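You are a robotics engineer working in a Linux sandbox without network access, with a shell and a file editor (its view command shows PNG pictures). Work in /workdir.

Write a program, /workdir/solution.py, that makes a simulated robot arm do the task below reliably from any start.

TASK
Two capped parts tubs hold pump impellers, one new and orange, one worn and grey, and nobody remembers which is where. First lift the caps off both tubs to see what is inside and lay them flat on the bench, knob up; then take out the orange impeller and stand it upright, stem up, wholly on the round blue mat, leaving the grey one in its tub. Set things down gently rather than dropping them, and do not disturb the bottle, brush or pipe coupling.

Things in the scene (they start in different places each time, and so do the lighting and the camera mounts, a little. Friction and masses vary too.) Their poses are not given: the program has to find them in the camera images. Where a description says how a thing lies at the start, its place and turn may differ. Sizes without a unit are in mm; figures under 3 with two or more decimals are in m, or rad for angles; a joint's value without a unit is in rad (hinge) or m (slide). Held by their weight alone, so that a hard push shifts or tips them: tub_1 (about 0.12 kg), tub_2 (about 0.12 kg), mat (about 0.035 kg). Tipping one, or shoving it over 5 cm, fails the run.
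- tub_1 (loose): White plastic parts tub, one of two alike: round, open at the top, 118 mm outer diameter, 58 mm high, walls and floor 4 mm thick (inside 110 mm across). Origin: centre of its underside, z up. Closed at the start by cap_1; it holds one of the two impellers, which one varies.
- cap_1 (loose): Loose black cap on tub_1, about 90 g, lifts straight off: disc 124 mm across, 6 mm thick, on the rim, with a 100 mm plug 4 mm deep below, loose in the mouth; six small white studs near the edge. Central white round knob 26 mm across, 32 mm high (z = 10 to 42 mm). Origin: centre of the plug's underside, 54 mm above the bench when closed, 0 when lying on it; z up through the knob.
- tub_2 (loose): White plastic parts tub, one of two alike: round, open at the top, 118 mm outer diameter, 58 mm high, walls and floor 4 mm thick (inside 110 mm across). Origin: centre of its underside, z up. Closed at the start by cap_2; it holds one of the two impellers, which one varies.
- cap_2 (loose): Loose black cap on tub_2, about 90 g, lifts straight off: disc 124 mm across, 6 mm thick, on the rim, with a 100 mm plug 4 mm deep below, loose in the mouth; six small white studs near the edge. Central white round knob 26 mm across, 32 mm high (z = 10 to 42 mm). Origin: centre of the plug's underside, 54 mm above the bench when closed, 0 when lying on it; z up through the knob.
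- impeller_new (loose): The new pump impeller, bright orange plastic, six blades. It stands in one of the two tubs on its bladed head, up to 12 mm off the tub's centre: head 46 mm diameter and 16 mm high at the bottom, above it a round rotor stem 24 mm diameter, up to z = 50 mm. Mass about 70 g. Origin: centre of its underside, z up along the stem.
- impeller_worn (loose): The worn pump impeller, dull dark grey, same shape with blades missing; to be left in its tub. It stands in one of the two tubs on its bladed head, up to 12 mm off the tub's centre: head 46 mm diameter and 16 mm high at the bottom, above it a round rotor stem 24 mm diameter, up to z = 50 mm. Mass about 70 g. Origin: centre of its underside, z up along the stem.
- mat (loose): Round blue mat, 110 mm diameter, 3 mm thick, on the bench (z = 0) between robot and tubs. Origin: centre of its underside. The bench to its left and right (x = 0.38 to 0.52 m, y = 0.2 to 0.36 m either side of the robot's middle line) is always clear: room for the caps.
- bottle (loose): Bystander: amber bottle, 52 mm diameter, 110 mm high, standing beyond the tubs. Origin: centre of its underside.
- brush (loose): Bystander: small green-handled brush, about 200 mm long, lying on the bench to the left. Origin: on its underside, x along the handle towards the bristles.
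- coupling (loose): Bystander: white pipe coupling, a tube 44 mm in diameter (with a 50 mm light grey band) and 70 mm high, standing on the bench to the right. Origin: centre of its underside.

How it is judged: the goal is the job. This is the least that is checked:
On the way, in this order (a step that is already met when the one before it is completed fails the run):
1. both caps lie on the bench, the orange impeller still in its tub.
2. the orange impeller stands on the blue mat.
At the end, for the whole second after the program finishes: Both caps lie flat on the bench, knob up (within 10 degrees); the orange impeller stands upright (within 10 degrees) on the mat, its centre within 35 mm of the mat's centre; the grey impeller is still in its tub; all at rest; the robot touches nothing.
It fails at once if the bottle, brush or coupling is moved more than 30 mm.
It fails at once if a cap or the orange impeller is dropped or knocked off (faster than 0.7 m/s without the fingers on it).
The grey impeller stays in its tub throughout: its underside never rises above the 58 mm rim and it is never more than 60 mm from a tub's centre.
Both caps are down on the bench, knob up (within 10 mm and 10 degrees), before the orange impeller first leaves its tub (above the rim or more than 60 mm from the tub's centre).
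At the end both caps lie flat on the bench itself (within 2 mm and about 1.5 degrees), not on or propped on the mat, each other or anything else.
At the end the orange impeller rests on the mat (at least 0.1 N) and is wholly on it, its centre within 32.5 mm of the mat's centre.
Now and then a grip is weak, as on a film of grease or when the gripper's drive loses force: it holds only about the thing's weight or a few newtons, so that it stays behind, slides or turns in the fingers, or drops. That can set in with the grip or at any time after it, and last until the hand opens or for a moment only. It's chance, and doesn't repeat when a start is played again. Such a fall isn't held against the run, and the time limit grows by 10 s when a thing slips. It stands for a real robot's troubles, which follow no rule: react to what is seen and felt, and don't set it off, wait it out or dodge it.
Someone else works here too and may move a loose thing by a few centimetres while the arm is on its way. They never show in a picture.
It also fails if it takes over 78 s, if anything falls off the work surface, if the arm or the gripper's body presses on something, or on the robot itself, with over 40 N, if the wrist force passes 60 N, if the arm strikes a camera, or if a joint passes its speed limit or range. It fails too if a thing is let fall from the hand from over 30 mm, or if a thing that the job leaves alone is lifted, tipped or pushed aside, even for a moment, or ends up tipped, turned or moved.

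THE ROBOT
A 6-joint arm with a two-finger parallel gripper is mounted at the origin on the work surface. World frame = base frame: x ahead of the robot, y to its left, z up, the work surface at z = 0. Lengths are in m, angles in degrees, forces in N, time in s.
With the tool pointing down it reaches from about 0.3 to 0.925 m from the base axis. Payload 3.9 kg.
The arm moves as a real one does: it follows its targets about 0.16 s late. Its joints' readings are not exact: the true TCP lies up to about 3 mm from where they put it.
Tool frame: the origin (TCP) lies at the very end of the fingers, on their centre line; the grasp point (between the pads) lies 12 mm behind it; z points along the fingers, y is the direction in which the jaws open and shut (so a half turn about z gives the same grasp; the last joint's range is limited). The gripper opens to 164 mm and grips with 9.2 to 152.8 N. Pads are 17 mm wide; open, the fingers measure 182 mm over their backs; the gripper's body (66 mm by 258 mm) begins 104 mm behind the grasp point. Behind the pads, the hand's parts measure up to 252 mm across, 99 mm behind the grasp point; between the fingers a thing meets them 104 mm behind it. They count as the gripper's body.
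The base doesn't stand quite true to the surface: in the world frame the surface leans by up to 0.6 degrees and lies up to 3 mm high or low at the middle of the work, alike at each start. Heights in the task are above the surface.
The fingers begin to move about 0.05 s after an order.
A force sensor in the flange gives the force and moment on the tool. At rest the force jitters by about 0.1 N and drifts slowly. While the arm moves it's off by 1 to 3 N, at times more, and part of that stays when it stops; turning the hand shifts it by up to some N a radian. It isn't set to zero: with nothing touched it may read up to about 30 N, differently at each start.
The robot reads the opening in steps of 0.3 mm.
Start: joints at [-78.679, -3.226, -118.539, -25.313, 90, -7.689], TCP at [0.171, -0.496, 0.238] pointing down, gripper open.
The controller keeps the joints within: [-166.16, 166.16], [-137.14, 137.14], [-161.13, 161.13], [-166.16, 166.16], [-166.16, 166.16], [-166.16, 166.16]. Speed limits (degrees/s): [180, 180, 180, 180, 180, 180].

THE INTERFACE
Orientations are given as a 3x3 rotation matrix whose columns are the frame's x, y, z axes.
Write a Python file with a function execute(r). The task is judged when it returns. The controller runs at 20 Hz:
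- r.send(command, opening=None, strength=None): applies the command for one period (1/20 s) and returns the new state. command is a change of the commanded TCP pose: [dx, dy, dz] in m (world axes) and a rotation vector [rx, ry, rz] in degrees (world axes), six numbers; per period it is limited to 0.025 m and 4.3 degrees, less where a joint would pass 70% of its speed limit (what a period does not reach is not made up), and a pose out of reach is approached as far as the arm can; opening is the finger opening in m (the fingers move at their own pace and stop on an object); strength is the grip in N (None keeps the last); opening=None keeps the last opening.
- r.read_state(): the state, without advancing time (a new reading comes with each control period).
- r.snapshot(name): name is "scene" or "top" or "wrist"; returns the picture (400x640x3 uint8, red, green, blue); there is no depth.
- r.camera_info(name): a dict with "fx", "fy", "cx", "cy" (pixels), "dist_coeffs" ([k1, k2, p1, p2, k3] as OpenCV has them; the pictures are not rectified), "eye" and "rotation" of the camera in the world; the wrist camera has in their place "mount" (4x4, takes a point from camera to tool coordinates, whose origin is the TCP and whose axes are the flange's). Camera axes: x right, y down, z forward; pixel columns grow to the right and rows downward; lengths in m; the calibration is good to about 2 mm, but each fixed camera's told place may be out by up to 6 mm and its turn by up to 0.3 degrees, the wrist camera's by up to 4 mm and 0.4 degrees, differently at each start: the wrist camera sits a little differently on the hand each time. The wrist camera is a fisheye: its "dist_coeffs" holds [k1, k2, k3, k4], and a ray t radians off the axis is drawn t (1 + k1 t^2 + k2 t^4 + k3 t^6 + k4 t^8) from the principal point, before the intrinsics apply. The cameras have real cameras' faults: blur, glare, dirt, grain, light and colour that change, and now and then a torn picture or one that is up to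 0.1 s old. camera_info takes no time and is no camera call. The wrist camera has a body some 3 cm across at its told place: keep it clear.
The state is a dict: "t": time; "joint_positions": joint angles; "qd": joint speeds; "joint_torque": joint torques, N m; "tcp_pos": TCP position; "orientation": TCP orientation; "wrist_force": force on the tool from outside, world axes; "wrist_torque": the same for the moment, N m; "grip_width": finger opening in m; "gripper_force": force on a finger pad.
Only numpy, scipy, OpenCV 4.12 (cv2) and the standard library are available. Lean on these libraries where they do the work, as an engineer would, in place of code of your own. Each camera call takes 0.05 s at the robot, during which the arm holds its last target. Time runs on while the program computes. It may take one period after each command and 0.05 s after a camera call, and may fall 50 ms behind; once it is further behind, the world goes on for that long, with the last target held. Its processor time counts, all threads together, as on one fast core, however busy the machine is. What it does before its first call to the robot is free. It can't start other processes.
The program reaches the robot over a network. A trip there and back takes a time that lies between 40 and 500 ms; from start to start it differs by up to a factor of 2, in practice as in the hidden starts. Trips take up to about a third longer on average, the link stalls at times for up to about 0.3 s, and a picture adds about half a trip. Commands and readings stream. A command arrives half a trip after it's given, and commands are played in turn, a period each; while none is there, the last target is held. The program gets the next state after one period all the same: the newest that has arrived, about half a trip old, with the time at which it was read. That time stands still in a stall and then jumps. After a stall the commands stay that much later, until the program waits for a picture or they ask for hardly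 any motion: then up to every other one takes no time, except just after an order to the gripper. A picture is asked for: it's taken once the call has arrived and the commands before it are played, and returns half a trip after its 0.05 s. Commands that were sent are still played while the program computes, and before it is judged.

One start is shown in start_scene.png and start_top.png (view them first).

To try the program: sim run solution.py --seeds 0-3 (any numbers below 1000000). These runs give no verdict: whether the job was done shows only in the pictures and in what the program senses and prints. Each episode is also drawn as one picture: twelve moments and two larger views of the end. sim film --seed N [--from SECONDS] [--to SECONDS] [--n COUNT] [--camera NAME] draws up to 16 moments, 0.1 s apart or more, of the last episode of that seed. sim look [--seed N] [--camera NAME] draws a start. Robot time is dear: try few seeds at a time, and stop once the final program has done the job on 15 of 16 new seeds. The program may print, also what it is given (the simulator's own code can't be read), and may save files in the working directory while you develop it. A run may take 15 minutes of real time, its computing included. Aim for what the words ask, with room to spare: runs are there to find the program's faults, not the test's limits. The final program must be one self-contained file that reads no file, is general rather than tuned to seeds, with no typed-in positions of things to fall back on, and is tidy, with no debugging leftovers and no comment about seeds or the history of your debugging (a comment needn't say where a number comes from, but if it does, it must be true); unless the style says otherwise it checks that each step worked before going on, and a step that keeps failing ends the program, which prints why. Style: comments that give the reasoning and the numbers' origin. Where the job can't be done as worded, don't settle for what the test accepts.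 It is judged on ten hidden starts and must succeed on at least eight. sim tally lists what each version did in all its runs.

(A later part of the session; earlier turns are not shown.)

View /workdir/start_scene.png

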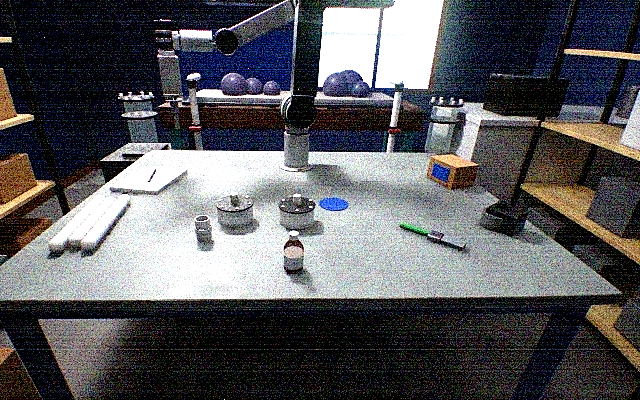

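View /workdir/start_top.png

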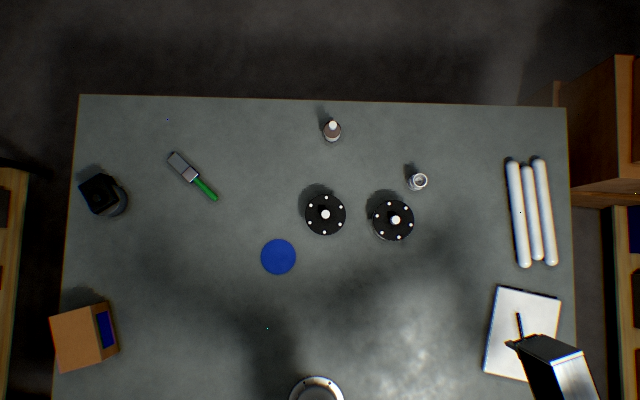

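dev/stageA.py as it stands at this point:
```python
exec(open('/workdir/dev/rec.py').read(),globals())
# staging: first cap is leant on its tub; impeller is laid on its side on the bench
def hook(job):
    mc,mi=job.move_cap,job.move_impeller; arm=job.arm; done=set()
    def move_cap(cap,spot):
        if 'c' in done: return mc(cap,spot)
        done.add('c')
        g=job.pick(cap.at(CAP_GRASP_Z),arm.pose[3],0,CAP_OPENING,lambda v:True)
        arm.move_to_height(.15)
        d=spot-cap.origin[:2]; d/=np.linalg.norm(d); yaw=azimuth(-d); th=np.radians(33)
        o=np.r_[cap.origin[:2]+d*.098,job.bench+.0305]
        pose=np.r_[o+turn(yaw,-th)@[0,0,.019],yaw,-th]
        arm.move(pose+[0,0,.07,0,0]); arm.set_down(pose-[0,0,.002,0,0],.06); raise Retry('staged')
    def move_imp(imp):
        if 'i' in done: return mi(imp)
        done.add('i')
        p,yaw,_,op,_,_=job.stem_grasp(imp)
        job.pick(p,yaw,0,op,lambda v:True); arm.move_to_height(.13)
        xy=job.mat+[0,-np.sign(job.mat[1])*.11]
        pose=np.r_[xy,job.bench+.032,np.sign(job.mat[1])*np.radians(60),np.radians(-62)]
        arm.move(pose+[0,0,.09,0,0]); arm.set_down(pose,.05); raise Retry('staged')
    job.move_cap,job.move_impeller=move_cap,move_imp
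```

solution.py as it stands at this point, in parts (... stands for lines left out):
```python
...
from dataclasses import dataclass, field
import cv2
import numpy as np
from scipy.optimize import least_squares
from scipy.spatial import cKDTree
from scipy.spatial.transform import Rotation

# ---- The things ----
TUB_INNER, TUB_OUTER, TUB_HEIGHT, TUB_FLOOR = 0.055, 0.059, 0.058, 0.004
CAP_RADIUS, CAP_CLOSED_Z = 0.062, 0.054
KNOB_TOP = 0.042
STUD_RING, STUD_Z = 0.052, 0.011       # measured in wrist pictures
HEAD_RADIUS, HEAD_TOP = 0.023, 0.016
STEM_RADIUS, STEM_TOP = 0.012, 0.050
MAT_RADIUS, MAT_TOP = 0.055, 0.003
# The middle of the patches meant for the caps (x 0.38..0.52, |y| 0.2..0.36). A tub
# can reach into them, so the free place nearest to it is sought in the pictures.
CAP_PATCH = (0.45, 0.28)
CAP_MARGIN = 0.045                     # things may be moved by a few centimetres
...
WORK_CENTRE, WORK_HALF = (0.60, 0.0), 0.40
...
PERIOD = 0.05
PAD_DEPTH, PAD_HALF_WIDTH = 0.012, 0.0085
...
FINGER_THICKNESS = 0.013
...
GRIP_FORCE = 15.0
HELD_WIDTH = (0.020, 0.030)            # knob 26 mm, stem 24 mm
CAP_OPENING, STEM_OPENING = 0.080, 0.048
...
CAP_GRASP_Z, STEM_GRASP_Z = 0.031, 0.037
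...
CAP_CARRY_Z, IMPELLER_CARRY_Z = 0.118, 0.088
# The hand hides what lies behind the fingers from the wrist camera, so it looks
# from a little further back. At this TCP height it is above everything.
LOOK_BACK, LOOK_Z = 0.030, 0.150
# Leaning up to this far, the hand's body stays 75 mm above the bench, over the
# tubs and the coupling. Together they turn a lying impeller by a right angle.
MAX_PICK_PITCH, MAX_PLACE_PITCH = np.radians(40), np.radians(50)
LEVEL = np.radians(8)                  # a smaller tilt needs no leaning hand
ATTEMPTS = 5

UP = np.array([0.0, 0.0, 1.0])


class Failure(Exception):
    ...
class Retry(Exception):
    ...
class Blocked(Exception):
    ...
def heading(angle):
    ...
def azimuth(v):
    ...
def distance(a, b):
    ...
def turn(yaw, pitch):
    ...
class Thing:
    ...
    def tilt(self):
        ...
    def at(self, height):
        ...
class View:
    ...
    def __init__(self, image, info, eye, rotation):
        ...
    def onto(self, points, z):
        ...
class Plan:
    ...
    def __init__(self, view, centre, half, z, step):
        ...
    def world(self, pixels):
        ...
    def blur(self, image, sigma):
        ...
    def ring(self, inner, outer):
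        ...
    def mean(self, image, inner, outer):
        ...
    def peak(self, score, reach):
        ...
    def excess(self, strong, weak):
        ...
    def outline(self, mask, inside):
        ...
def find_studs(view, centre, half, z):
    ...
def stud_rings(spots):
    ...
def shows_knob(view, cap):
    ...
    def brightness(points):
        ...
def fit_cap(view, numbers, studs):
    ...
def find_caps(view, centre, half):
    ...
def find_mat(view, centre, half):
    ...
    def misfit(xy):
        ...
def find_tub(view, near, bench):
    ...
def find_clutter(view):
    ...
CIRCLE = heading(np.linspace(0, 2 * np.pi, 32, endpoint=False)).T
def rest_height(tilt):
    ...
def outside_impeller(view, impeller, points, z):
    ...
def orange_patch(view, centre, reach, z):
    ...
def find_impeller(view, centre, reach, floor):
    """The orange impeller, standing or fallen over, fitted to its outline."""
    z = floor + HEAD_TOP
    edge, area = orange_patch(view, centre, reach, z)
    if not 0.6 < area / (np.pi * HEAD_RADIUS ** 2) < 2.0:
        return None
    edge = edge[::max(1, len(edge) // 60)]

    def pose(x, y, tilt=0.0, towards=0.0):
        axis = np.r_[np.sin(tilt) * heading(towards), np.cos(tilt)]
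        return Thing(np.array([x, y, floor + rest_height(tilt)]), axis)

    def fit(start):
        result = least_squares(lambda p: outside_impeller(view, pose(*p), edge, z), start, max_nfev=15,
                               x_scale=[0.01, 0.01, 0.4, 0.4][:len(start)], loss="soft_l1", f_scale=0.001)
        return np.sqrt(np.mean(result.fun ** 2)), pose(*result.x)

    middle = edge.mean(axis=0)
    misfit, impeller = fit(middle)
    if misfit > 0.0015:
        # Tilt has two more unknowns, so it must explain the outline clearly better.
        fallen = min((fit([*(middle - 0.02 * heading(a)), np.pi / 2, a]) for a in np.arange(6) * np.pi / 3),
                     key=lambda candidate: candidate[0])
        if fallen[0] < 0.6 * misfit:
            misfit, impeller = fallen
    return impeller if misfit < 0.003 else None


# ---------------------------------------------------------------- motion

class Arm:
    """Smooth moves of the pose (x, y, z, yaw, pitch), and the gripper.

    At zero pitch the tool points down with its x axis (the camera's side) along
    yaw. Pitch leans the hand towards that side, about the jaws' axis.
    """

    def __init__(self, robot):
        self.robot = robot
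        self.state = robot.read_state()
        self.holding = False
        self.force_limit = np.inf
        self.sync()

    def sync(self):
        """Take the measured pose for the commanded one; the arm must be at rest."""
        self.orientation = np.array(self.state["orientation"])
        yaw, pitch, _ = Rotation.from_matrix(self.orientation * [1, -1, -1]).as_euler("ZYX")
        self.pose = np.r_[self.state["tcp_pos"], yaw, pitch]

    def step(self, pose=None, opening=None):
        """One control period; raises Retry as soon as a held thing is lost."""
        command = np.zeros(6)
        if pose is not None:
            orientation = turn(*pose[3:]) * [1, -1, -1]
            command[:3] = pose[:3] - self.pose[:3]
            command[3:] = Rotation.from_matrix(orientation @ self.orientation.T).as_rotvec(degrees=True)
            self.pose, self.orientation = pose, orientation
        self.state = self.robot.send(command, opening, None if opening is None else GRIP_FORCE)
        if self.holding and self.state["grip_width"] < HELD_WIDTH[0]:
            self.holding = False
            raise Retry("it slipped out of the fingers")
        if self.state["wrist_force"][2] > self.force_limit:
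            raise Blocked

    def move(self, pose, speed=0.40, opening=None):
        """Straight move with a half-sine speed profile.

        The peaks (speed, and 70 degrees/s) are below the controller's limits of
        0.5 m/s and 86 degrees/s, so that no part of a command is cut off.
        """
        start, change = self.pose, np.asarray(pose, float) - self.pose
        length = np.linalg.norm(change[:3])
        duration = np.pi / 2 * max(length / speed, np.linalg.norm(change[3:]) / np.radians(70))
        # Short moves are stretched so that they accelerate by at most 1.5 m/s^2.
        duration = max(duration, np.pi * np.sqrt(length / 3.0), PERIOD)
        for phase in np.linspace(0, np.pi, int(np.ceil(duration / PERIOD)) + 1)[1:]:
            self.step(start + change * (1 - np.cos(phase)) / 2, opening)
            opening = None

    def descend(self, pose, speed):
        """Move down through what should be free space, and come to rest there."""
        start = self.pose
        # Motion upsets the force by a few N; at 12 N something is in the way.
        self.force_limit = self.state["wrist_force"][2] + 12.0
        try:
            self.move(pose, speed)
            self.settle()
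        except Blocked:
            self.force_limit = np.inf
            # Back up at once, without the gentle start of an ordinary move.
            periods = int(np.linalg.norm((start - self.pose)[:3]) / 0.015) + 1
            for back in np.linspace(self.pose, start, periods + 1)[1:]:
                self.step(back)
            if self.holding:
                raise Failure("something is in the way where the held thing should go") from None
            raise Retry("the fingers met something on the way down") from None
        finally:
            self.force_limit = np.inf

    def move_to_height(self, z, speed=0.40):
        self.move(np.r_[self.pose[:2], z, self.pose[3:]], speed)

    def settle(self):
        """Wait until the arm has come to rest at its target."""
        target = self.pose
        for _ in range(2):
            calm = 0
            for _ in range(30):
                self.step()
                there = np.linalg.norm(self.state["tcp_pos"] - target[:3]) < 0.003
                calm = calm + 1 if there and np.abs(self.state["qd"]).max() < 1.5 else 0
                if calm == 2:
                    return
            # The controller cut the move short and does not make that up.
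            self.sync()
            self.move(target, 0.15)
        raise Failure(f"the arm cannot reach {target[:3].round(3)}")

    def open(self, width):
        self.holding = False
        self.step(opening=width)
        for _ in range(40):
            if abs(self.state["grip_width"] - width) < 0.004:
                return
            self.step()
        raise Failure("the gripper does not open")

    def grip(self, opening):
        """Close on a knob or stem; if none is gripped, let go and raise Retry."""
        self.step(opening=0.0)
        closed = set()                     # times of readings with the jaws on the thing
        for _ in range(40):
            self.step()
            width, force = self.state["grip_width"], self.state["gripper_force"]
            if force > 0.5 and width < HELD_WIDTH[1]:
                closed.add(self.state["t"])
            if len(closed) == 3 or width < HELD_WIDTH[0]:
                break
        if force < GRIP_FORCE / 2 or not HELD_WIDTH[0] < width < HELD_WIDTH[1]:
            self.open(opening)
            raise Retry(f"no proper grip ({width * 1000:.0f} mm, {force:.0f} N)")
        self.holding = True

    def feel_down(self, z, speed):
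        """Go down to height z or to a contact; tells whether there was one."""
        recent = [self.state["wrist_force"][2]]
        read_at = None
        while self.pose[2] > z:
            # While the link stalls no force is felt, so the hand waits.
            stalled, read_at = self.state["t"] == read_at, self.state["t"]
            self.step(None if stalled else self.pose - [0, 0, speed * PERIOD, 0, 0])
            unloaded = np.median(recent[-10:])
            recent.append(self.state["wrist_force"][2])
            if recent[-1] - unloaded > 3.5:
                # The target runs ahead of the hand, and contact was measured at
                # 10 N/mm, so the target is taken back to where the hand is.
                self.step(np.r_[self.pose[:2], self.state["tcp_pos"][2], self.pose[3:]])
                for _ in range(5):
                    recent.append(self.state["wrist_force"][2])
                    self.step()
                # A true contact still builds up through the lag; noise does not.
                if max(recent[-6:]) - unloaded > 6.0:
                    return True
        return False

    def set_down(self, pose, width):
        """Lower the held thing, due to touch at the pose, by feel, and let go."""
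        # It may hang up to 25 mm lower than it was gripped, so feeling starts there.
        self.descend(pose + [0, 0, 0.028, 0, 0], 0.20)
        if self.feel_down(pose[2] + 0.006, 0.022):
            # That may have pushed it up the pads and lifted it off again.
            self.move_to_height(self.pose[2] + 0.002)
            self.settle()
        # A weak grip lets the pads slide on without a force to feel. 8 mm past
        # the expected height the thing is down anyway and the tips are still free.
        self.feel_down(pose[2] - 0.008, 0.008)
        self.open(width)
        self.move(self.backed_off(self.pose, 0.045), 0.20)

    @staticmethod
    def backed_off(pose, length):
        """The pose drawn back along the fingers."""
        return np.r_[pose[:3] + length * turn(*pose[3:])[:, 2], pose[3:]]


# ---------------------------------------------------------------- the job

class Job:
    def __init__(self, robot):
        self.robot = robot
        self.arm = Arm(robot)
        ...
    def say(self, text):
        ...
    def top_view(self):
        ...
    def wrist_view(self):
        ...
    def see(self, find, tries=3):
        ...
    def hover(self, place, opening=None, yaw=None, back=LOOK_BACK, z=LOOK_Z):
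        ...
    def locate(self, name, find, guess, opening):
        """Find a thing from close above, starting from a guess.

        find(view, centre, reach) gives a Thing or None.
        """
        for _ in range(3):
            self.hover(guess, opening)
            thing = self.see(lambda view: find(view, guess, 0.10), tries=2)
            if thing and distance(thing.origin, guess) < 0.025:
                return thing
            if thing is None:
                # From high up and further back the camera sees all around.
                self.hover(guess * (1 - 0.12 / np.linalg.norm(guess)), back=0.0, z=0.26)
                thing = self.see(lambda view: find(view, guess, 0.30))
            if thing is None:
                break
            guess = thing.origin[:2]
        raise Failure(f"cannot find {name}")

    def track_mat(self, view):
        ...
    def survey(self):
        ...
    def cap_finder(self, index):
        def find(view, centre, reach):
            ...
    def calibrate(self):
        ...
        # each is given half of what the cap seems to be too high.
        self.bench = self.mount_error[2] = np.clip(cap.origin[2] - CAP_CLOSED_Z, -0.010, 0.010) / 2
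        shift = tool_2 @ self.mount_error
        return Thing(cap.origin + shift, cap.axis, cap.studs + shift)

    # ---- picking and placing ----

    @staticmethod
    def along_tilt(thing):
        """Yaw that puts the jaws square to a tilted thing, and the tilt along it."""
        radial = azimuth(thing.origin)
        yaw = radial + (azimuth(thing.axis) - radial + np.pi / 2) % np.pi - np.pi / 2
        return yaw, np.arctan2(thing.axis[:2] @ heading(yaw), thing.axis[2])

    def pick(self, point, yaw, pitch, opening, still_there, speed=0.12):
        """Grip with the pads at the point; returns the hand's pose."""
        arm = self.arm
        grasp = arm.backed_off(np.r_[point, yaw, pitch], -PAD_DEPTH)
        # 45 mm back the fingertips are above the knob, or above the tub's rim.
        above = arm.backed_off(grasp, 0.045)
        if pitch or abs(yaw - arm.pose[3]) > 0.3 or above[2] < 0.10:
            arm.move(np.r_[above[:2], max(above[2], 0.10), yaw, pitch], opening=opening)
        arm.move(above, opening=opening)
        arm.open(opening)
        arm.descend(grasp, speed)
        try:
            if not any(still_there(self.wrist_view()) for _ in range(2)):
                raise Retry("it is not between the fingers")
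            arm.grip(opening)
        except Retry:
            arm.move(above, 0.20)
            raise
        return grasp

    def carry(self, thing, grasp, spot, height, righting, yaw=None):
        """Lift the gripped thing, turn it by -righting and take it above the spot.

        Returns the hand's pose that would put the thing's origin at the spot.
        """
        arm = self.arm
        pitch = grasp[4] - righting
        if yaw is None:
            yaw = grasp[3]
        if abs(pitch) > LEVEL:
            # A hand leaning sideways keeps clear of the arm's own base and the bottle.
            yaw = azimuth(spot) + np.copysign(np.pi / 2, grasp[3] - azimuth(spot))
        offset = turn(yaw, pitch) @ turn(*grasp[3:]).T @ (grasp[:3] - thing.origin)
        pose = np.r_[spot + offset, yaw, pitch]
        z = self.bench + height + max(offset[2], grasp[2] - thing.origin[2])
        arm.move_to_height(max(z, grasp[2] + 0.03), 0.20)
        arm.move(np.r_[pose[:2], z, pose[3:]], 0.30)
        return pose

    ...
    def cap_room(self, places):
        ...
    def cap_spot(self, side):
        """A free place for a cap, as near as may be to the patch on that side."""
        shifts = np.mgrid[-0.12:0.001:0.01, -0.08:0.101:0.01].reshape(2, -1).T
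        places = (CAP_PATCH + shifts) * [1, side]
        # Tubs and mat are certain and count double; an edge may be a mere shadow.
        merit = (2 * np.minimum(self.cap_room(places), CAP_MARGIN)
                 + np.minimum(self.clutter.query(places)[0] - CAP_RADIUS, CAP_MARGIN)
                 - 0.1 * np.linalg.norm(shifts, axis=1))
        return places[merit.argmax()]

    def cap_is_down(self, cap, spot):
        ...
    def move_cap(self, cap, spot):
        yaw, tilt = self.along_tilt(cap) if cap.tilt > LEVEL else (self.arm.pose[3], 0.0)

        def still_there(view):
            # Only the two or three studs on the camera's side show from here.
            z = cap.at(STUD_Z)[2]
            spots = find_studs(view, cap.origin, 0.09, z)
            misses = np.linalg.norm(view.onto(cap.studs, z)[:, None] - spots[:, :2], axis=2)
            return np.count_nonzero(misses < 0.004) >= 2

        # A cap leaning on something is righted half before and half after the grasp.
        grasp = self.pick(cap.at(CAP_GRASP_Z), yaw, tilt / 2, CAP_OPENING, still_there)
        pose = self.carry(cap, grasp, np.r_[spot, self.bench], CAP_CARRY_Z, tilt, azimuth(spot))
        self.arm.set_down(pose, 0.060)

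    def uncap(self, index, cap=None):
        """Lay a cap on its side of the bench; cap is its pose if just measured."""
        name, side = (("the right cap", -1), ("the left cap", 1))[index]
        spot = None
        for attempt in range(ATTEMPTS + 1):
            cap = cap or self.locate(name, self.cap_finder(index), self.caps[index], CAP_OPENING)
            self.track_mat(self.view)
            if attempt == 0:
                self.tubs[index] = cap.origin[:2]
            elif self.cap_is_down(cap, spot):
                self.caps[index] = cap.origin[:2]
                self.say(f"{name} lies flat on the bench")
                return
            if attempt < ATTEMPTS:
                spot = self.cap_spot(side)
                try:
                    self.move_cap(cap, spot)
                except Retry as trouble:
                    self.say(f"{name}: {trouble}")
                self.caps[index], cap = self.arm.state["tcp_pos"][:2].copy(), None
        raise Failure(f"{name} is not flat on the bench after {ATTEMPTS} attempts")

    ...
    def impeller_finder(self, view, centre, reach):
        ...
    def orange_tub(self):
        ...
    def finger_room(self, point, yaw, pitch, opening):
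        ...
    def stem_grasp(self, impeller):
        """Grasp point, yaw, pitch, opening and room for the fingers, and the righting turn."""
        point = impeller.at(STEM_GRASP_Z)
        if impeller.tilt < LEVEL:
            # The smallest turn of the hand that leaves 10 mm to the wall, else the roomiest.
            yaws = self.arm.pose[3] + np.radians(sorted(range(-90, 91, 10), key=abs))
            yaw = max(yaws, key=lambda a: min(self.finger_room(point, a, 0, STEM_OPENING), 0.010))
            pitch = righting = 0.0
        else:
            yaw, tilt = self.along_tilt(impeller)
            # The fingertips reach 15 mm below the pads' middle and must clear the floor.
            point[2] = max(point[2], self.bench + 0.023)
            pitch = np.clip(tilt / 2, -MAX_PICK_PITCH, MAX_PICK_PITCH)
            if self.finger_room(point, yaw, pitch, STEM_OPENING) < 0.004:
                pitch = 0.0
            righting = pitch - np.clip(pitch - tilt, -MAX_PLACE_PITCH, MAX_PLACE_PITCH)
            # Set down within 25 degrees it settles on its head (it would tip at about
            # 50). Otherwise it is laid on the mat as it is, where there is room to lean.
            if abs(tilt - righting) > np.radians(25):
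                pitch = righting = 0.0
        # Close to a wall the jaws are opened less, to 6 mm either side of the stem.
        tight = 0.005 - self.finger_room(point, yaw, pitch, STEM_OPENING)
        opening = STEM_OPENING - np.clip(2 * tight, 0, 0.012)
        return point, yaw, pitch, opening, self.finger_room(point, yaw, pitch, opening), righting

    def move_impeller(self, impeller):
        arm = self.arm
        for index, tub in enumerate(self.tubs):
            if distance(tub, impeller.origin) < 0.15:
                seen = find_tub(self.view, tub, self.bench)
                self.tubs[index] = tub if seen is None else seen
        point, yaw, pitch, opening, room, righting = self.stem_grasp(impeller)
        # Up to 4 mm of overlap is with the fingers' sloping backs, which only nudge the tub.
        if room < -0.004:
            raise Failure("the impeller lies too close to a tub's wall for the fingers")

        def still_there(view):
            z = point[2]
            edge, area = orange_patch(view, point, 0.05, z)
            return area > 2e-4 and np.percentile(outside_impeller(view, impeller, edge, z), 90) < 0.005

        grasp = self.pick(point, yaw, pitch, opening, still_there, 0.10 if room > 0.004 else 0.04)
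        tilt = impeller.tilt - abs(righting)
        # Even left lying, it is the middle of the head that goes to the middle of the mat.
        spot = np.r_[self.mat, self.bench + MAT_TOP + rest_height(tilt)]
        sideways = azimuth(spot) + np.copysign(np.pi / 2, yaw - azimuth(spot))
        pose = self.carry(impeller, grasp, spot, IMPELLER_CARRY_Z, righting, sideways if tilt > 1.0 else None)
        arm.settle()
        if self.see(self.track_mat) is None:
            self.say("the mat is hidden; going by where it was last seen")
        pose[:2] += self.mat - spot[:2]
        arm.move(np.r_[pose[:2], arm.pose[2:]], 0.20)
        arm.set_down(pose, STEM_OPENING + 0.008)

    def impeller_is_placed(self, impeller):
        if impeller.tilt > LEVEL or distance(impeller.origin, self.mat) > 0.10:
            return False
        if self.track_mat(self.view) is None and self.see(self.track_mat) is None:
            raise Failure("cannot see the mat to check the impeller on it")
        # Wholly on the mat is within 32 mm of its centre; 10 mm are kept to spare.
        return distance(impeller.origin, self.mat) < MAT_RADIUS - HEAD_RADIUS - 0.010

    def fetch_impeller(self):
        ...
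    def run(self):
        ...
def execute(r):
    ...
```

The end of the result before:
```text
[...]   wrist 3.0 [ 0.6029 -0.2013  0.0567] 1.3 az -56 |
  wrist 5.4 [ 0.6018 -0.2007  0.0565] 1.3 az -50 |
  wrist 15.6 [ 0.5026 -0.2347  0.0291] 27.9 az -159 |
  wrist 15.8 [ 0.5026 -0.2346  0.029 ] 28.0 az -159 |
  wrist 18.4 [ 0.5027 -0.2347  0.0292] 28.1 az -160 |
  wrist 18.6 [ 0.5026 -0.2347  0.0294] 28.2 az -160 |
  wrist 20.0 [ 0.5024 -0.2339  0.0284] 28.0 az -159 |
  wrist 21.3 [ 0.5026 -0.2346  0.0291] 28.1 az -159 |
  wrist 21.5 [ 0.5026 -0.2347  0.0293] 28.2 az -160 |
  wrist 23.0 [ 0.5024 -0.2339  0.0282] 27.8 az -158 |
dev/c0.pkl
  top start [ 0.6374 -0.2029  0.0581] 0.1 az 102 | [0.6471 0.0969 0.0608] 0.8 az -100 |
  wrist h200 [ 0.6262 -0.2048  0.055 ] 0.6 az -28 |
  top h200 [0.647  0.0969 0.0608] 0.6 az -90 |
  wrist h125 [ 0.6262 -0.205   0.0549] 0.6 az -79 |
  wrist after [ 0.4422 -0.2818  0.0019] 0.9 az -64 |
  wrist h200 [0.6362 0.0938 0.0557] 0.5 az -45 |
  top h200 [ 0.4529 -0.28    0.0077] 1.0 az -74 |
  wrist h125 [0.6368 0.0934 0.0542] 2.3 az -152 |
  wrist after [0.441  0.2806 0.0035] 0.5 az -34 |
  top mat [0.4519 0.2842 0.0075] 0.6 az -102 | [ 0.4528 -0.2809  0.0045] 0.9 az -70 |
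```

```bash
cd /workdir; sed -i 's/^STUD_RING, STUD_Z = 0.052, 0.011       # measured in wrist pictures/STUD_RING, STUD_Z = 0.052, 0.012       # estimated from wrist pictures/' solution.py; sim run dev/stageA.py --seeds 7
```

```text
seed 7: ran (53.35 s, 0.07 s of it while the program computed)
  peaks (forces smoothed over 0.04 s; joint_speed as a share of its limit): {'wrist_N': 16.23, 'joint_speed': 0.69}
  printed:
      5.4 s     calibrate [ 0.6019 -0.2016  0.0548] tilt 1.1 az -42 err [0.4195 0.8083 0.802 ] top [array([ 0.6039, -0.2037]), array([0.651 , 0.0065])]
     11.4 s     feel_down False z-limit 0.0
     12.6 s     feel_down True z-limit 11.9
     13.5 s  the right cap: staged
     15.6 s     locate [ 0.5098 -0.2336  0.0317] tilt 32.5 az -159
     23.2 s     feel_down False z-limit -1.1
     24.3 s     feel_down True z-limit 9.0
     28.0 s     locate [ 0.3798 -0.2792  0.002 ] tilt 0.5 az -47
     28.0 s  the right cap lies flat on the bench
     30.1 s     locate [0.6499 0.0076 0.0552] tilt 1.1 az -49
     37.4 s     feel_down False z-limit -1.1
     38.3 s     feel_down True z-limit 10.8
     40.5 s     locate [0.4497 0.3297 0.0028] tilt 0.8 az 2
     40.5 s  the left cap lies flat on the bench
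     42.5 s     orange_tub [0.6535 0.0098 0.0038] tilt 0.0 az 0
     42.5 s     stem_grasp [0.6535 0.0098 0.0408] [0.0117 0.     0.048  0.0141 0.    ]
     52.0 s  STOPPED the arm cannot reach [0.416 0.058 0.061]
    /workdir/dev/rec/21447957.pkl 12
seed 7 drawn, picture: /workdir/pics/film_9_7.png
1 run
```

View /workdir/pics/film_9_7.png

```bash
cd /workdir; cat > dev/kin.py <<'E'
import pickle,glob,numpy as np,sys
sys.path.insert(0,'/workdir')
from solution import *
np.set_printoptions(precision=3,suppress=True,linewidth=160)
sh,log=pickle.load(open('/workdir/dev/rec/21447957.pkl','rb'))
for s,p,h in log:
    if 44.5<s['t']<52 and int(s['t']*20)%5==0: print(round(s['t'],2),s['joint_positions'].round(),s['qd'].round(),s['tcp_pos'],p)
E
python3 dev/kin.py
```

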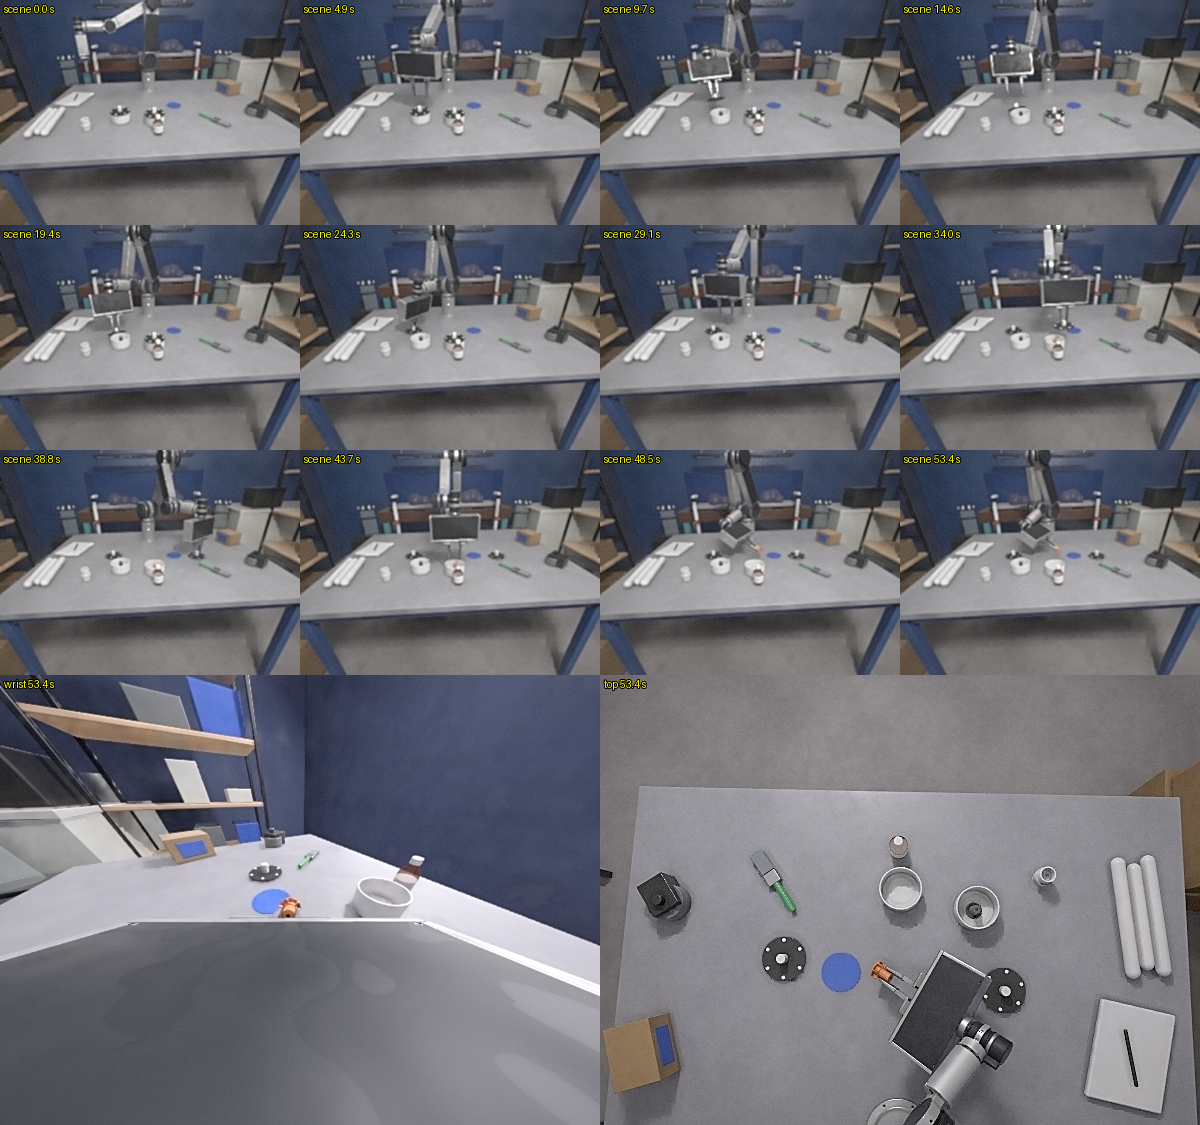

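```text
45.04 [  -5.   33. -113.  -56.   90.   -6.] [ 0. -0. -0. -0.  0.  0.] [0.654 0.01  0.029] [0.653 0.01  0.029 0.012 0.   ]
45.5 [  -5.   33. -113.  -56.   90.   -6.] [-0. -0. -0.  1.  0.  0.] [0.654 0.01  0.029] [0.653 0.01  0.054 0.012 0.   ]
45.54 [  -5.   33. -113.  -56.   90.   -6.] [ 0. -4.  0.  6. -0. -0.] [0.653 0.01  0.03 ] [0.653 0.01  0.066 0.012 0.   ]
45.79 [  -5.   28. -112.  -50.   90.   -6.] [ -0. -26.  10.  35.   0.  -0.] [0.652 0.01  0.065] [0.653 0.01  0.123 0.012 0.   ]
46.04 [  -5.   23. -110.  -42.   90.   -6.] [  0. -13.   7.  19.   0.  -0.] [0.654 0.01  0.118] [ 0.65   0.01   0.13   0.027 -0.016]
46.28 [  -5.   21. -111.  -43.   90.   -7.] [ -0.  -7. -20. -23.   2. -11.] [0.65  0.01  0.129] [ 0.63   0.015  0.129  0.116 -0.109]
46.54 [  -6.   19. -120.  -54.   91.  -12.] [ -4. -11. -49. -65.  10. -31.] [0.63  0.015 0.129] [ 0.594  0.022  0.128  0.271 -0.271]
47.04 [ -14.   21. -149. -101.  107.  -37.] [ -33.   35.  -55. -107.   58.  -67.] [0.552 0.03  0.125] [ 0.502  0.041  0.125  0.674 -0.692]
47.28 [ -23.   32. -159. -121.  123.  -55.] [-40.  28. -21. -24.  68. -81.] [0.509 0.04  0.123] [ 0.46   0.049  0.124  0.857 -0.883]
47.54 [ -32.   29. -161. -108.  139.  -78.] [-30. -42.  -1. 107.  46. -94.] [0.492 0.043 0.124] [ 0.43   0.056  0.123  0.988 -1.02 ]
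47.79 [ -38.   17. -160.  -78.  146.  -99.] [-15. -48.  12. 119.  18. -70.] [0.467 0.047 0.124] [ 0.417  0.058  0.123  1.046 -1.08 ]
48.02 [ -40.   10. -157.  -59.  149. -110.] [ -4. -12.   6.  36.   4. -20.] [0.454 0.05  0.124] [ 0.416  0.058  0.101  1.047 -1.082]
48.28 [ -40.   14. -158.  -63.  149. -111.] [ -0.  53.  -8. -59.  -0.  -1.] [0.454 0.049 0.109] [ 0.416  0.058  0.062  1.047 -1.082]
48.53 [ -40.   28. -159.  -78.  149. -111.] [ -0.  34.  -2. -35.  -0.  -0.] [0.454 0.049 0.071] [ 0.416  0.058  0.061  1.047 -1.082]
48.79 [ -40.   31. -159.  -81.  149. -111.] [-0.  1. -0. -2.  0.  0.] [0.453 0.05  0.064] [ 0.416  0.058  0.061  1.047 -1.082]
49.04 [ -40.   31. -159.  -81.  149. -111.] [-0.  0. -0. -0.  0. -0.] [0.453 0.05  0.064] [ 0.416  0.058  0.061  1.047 -1.082]
49.28 [ -40.   31. -159.  -81.  149. -111.] [-0.  0. -0. -0.  0.  0.] [0.453 0.05  0.063] [ 0.416  0.058  0.061  1.047 -1.082]
49.54 [ -40.   31. -159.  -81.  149. -111.] [ 0. -0. -0.  0.  0. -0.] [0.453 0.05  0.063] [ 0.416  0.058  0.061  1.047 -1.082]
49.79 [ -40.   31. -159.  -81.  149. -111.] [-0.  0.  0.  0.  0. -0.] [0.453 0.05  0.063] [ 0.416  0.058  0.061  1.047 -1.082]
50.04 [ -40.   32. -159.  -82.  149. -111.] [ -2.  16.  -8. -33.   2.   5.] [0.453 0.05  0.063] [ 0.435  0.054  0.062  1.041 -1.072]
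50.27 [ -42.   30. -161.  -79.  149. -115.] [-13. -32.  -2.  61.  -2. -32.] [0.44  0.049 0.062] [ 0.416  0.058  0.061  1.047 -1.082]
50.54 [ -44.   25. -161.  -69.  149. -120.] [-2. -5. -0.  9. -1. -5.] [0.423 0.049 0.062] [ 0.416  0.058  0.061  1.047 -1.082]
50.79 [ -44.   24. -161.  -68.  149. -120.] [-0. -0.  0.  0. -0. -0.] [0.422 0.049 0.062] [ 0.416  0.058  0.061  1.047 -1.082]
51.04 [ -44.   24. -161.  -68.  148. -120.] [-0. -0. -0.  0. -0. -0.] [0.422 0.049 0.062] [ 0.416  0.058  0.061  1.047 -1.082]
51.29 [ -44.   24. -161.  -68.  148. -120.] [-0. -0. -0.  0. -0.  0.] [0.422 0.049 0.062] [ 0.416  0.058  0.061  1.047 -1.082]
51.53 [ -44.   24. -161.  -68.  148. -120.] [-0. -0. -0.  0.  0. -0.] [0.422 0.049 0.062] [ 0.416  0.058  0.061  1.047 -1.082]
51.79 [ -44.   24. -161.  -68.  148. -120.] [ 0.  0.  0. -0.  0. -0.] [0.422 0.049 0.062] [ 0.421  0.05   0.062  1.047 -1.085]
```

```bash
cd /workdir; cat > dev/kin.py <<'E'
import pickle,glob,numpy as np,sys
sys.path.insert(0,'/workdir')
from solution import *
np.set_printoptions(precision=4,suppress=True,linewidth=200)
sh,log=pickle.load(open('/workdir/dev/rec/21447957.pkl','rb'))
Q=np.radians([s['joint_positions'] for s,_,_ in log])[::5];P=np.array([s['tcp_pos'] for s,_,_ in log])[::5];Z=np.array([s['orientation'][:,2] for s,_,_ in log])[::5]
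def fk(x,Q,Z):
    d1,a2,a3,d4,d5,d6=x; b=Q[:,1];c=b-Q[:,2];d=c+Q[:,3]
    r=a2*np.sin(b)+a3*np.sin(c)+d5*np.sin(d); z=d1+a2*np.cos(b)+a3*np.cos(c)+d5*np.cos(d)
    return np.c_[r*np.cos(Q[:,0])-d4*np.sin(Q[:,0]),r*np.sin(Q[:,0])+d4*np.cos(Q[:,0]),z]+d6*Z
f=least_squares(lambda x:(fk(x,Q,Z)-P).ravel(),[.1,.4,.4,.1,.1,.3]); print(f.x,np.abs(f.fun).max())
d1,a2,a3,d4,d5,d6=f.x
def ik(p,yaw,pitch):
    z=-turn(yaw,pitch)[:,2]; w=p-d6*z; rr=np.hypot(*w[:2])
    if rr<abs(d4)+.01: return 999,0,rr
    q1=azimuth(w)-np.arcsin(d4/rr); e=np.r_[heading(q1),0]; n=np.cross(UP,e)
    u=np.cross(z,n); u/=np.linalg.norm(u); u*=np.sign(u@e)
    k=w-d5*u-d4*n-[0,0,d1]; c=(k@k-a2**2-a3**2)/(2*a2*a3)
    return np.degrees(np.arccos(np.clip(c,-1,1))),np.degrees(np.arccos(z@n)),rr
print(ik(np.array([.422,.049,.062]),1.04,-1.08))
for pitch in (25,40,50):
  print('pitch',pitch,'lean azimuth -180..150')
  for r in (.36,.40,.45,.5,.6,.75):
    print(r,' '.join('%3.0f/%3.0f/%2.0f'%(lambda t:(t[0],t[1],t[2]*100))(ik(np.array([r,0,.025]),np.radians(a),np.radians(pitch))) for a in range(-180,180,30)))
for r in (.3,.35,.4): print(r,ik(np.array([r,0,.02]),0,0),ik(np.array([r,0,.26]),0,0))
E
python3 dev/kin.py
```

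```text
[0.2735 0.423  0.3556 0.0702 0.2227 0.3053] 1.1065337535143271e-10
(np.float64(163.1480692797517), np.float64(31.239213867915762), np.float64(0.33939324694355494))
pitch 25 lean azimuth -180..150
0.36 180/ 83/23 180/ 68/26 171/ 65/32 156/ 69/38 144/ 76/44 137/ 84/48 135/ 93/49 138/102/48 146/110/44 158/115/38 171/113/32 178/102/26
0.4 172/ 84/27 175/ 69/30 164/ 65/35 150/ 68/42 138/ 75/48 131/ 84/52 128/ 93/53 132/102/52 140/110/48 152/115/42 164/113/35 169/102/30
0.45 164/ 85/32 164/ 70/34 156/ 65/40 143/ 67/47 131/ 74/53 123/ 83/57 120/ 93/58 124/102/57 133/110/53 145/115/47 156/113/40 161/102/34
0.5 156/ 85/37 156/ 71/39 148/ 65/45 136/ 67/52 123/ 74/58 115/ 83/62 112/ 93/63 115/102/62 125/110/58 137/115/52 148/113/45 154/102/39
0.6 140/ 86/47 139/ 72/49 132/ 65/55 120/ 66/61 106/ 73/67  96/ 82/71  93/ 92/73  97/102/71 108/111/67 121/115/61 132/112/55 138/102/49
0.75 115/ 87/62 114/ 74/64 106/ 66/69  93/ 66/76  76/ 72/82  62/ 81/86  57/ 92/88  63/102/86  77/111/82  93/115/76 106/112/69 113/102/64
pitch 40 lean azimuth -180..150
0.36 160/ 74/16 180/ 51/21 170/ 52/31 148/ 60/41 132/ 70/49 122/ 82/54 119/ 95/56 123/107/54 135/118/49 153/127/41 170/129/31 162/113/21
0.4 160/ 77/20 173/ 53/25 165/ 51/35 143/ 58/45 126/ 69/53 115/ 82/58 112/ 94/60 117/107/58 129/119/53 148/128/45 163/129/35 160/113/25
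0.45 157/ 80/25 165/ 55/30 158/ 50/39 137/ 57/49 119/ 68/57 107/ 81/63 103/ 94/65 108/107/63 122/119/57 141/128/49 156/128/39 156/112/30
0.5 152/ 81/30 157/ 57/34 151/ 50/44 130/ 56/54 111/ 67/62  98/ 80/68  93/ 94/70  99/107/68 113/120/62 133/129/54 148/128/44 151/112/34
0.6 140/ 84/40 141/ 60/44 135/ 50/53 115/ 54/63  93/ 65/72  77/ 79/78  71/ 93/80  78/108/78  96/120/72 117/129/63 133/127/53 137/111/44
0.75 117/ 85/55 117/ 62/59 110/ 51/67  88/ 53/78  59/ 63/86  27/ 78/93   0/ 93/95  30/108/93  62/121/86  90/129/78 107/127/67 114/110/59
pitch 50 lean azimuth -180..150
0.36 149/ 65/13 175/ 40/20 166/ 45/32 141/ 56/43 123/ 68/52 112/ 81/57 108/ 95/59 113/109/57 127/123/52 148/135/43 167/140/32 153/123/20
0.4 149/ 71/17 168/ 41/23 163/ 43/35 137/ 53/46 117/ 67/56 105/ 80/61 101/ 95/63 106/109/61 121/123/56 143/135/46 161/140/35 151/121/23
0.45 148/ 76/22 160/ 44/27 157/ 41/39 131/ 51/51 110/ 65/60  95/ 80/66  91/ 95/68  97/110/66 113/124/60 136/136/51 154/139/39 148/120/27
0.5 144/ 78/27 153/ 46/32 151/ 41/43 125/ 50/55 101/ 64/65  85/ 79/71  80/ 94/73  87/110/71 105/125/65 129/137/55 146/139/43 143/119/32
0.6 134/ 82/37 138/ 50/41 136/ 40/52 110/ 47/64  83/ 61/74  61/ 77/81  53/ 94/83  63/110/81  86/126/74 114/138/64 131/138/52 132/117/41
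0.75 114/ 84/52 115/ 55/56 110/ 40/66  84/ 45/79  42/ 59/89   0/ 76/96   0/ 93/98   0/110/96  47/127/89  87/138/79 106/137/66 110/116/56
0.3 (np.float64(172.03551155224122), np.float64(90.0), np.float64(0.3)) (np.float64(135.74710335554332), np.float64(90.0), np.float64(0.3))
0.35 (np.float64(163.36193944835927), np.float64(90.0), np.float64(0.35)) (np.float64(133.16055692253084), np.float64(90.0), np.float64(0.35))
0.4 (np.float64(155.34366132267553), np.float64(90.0), np.float64(0.4)) (np.float64(129.40061966808688), np.float64(90.0), np.float64(0.4))
```

```bash
cd /workdir; python3 - <<'E'
s=open('solution.py').read()
def rep(a,b):
    global s
    assert s.count(a)==1,a
    s=s.replace(a,b)
rep('''LEVEL = np''','''# From kinematics fitted to the joint readings: the wrist lies 305 mm behind the
# TCP, and near the bench it must keep within this range from the base axis, or
# the elbow runs into its stop.
WRIST_BACK, WRIST_RANGE = 0.305, (0.40, 0.82)
LEVEL = np''')
rep('''        duration = np.pi / 2 * max(length / speed, np.linalg.norm(change[3:]) / np.radians(70))
''','''        # Leaning swings the whole arm, so it is done more slowly than turning.
        angle = np.hypot(change[3], 1.4 * change[4])
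        duration = np.pi / 2 * max(length / speed, angle / np.radians(70))
''')
rep('''        places = (CAP_PATCH + shifts) * [1, side]
''','''        shifts = shifts[np.linalg.norm(CAP_PATCH + shifts, axis=1) > WRIST_RANGE[0]]
        places = (CAP_PATCH + shifts) * [1, side]
''')
rep('''        # A cap leaning on something is righted half before and half after the grasp.
        grasp = self.pick(cap.at(CAP_GRASP_Z), yaw, tilt / 2, CAP_OPENING, still_there)
        pose = self.carry(cap, grasp, np.r_[spot, self.bench], CAP_CARRY_Z, tilt, azimuth(spot))
''','''        # A cap leaning on something is gripped from straight above too, and
        # levelled by leaning the hand on the way.
        grasp = self.pick(cap.at(CAP_GRASP_Z), yaw, 0.0, CAP_OPENING, still_there)
        righting = np.clip(tilt, -MAX_PLACE_PITCH, MAX_PLACE_PITCH)
        pose = self.carry(cap, grasp, np.r_[spot, self.bench], CAP_CARRY_Z, righting, azimuth(spot))
''')
rep('''            if self.finger_room(point, yaw, pitch, STEM_OPENING) < 0.004:
''','''            wrist = np.linalg.norm(Arm.backed_off(np.r_[point, yaw, pitch], WRIST_BACK)[:2])
            if self.finger_room(point, yaw, pitch, STEM_OPENING) < 0.004 or not WRIST_RANGE[0] < wrist < WRIST_RANGE[1]:
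''')
rep('''                self.hover(guess * (1 - 0.12 / np.linalg.norm(guess)), back=0.0, z=0.26)''','''                self.hover(guess, back=min(0.12, np.linalg.norm(guess) - 0.30), z=0.26)''')
rep('''        # Even left lying, it is the middle of the head that goes to the middle of the mat.
''','''        self.track_mat(self.view)
''')
rep('''        sideways = azimuth(spot) + np.copysign(np.pi / 2, yaw - azimuth(spot))
        pose = self.carry(impeller, grasp, spot, IMPELLER_CARRY_Z, righting, sideways if tilt > 1.0 else None)
''','''        if impeller.tilt > LEVEL and not righting:
            yaw = self.sideways(spot, yaw)     # ready for a leaning grasp next round
        pose = self.carry(impeller, grasp, spot, IMPELLER_CARRY_Z, righting, yaw)
''')
rep('''        self.track_mat(self.view)
        spot = np.r_[self.mat, self.bench + MAT''','''        spot = np.r_[self.mat, self.bench + MAT''')
rep('''        point, yaw, pitch, opening, room, righting = self.stem_grasp(impeller)
''','''        self.track_mat(self.view)
        point, yaw, pitch, opening, room, righting = self.stem_grasp(impeller)
''')
rep("righting, yaw=None):","righting, yaw):")
rep('''        if yaw is None:
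            yaw = grasp[3]
        if abs(pitch) > LEVEL:
            # A hand leaning sideways keeps clear of the arm's own base and the bottle.
            yaw = azimuth(spot) + np.copysign(np.pi / 2, grasp[3] - azimuth(spot))
''','''        if abs(pitch) > LEVEL:
            yaw = self.sideways(spot, grasp[3])
''')
rep('''    def pick(self''','''    @staticmethod
    def sideways(place, yaw):
        """The nearest yaw square to the arm: leaning that way the hand keeps
        clear of the bottle, and the wrist of the base."""
        return azimuth(place) + np.copysign(np.pi / 2, yaw - azimuth(place))

    def pick(self''')
open('solution.py','w').write(s)
E
cat > dev/stageB.py <<'E'
exec(open('/workdir/dev/rec.py').read(),globals())
def hook(job):
    mi=job.move_impeller; arm=job.arm; done=set()
    def move_imp(imp):
        if 'i' in done: return mi(imp)
        done.add('i')
        p,yaw,_,op,_,_=job.stem_grasp(imp)
        job.pick(p,yaw,0,op,lambda v:True); arm.move_to_height(.13)
        pose=np.r_[.44,.03,job.bench+.032,np.radians(-100),np.radians(62)]
        arm.move(pose+[0,0,.09,0,0]); arm.set_down(pose,.05); raise Retry('staged')
    job.move_impeller=move_imp
E
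sim run dev/stageB.py --seeds 7
```

```text
seed 7: ran (61.42 s, 0.07 s of it while the program computed)
  peaks (forces smoothed over 0.04 s; joint_speed as a share of its limit): {'wrist_N': 24.35, 'joint_speed': 0.48}
  printed:
      5.2 s     calibrate [ 0.6019 -0.2017  0.0547] tilt 1.2 az -45 err [0.4331 0.8819 0.7365] top [array([ 0.6039, -0.2037]), array([0.651 , 0.0065])]
     11.9 s     feel_down False z-limit -1.1
     13.1 s     feel_down True z-limit 9.5
     15.2 s     locate [ 0.3802 -0.2798  0.0019] tilt 0.9 az -53
     15.2 s  the right cap lies flat on the bench
     17.3 s     locate [0.65   0.0075 0.0553] tilt 0.8 az -38
     24.6 s     feel_down False z-limit -1.1
     25.1 s     feel_down True z-limit 14.1
     27.3 s     locate [0.4496 0.3299 0.0028] tilt 0.7 az 12
     27.3 s  the left cap lies flat on the bench
     29.3 s     orange_tub [0.6534 0.0098 0.0037] tilt 0.0 az 0
     29.3 s     stem_grasp [0.6534 0.0098 0.0407] [0.0115 0.     0.048  0.014  0.    ]
     37.6 s     feel_down False z-limit -1.1
     38.4 s     feel_down True z-limit 11.1
     39.2 s  the orange impeller: staged
     43.1 s     locate [0.4402 0.0341 0.0298] tilt 103.2 az -103
     43.1 s     stem_grasp [ 0.4324 -0.0011  0.0237] [ 1.3524 -0.6981  0.048   0.1201 -1.5708]
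     54.5 s     feel_down False z-limit -1.1
     55.5 s     feel_down True z-limit 10.6
     59.9 s     locate [0.4159 0.1676 0.0037] tilt 0.0 az 0
     59.9 s  the orange impeller stands 2 mm from the mat's centre
     59.9 s  done
    /workdir/dev/rec/21461216.pkl 14
seed 7 drawn, picture: /workdir/pics/film_10_7.png
1 run
```

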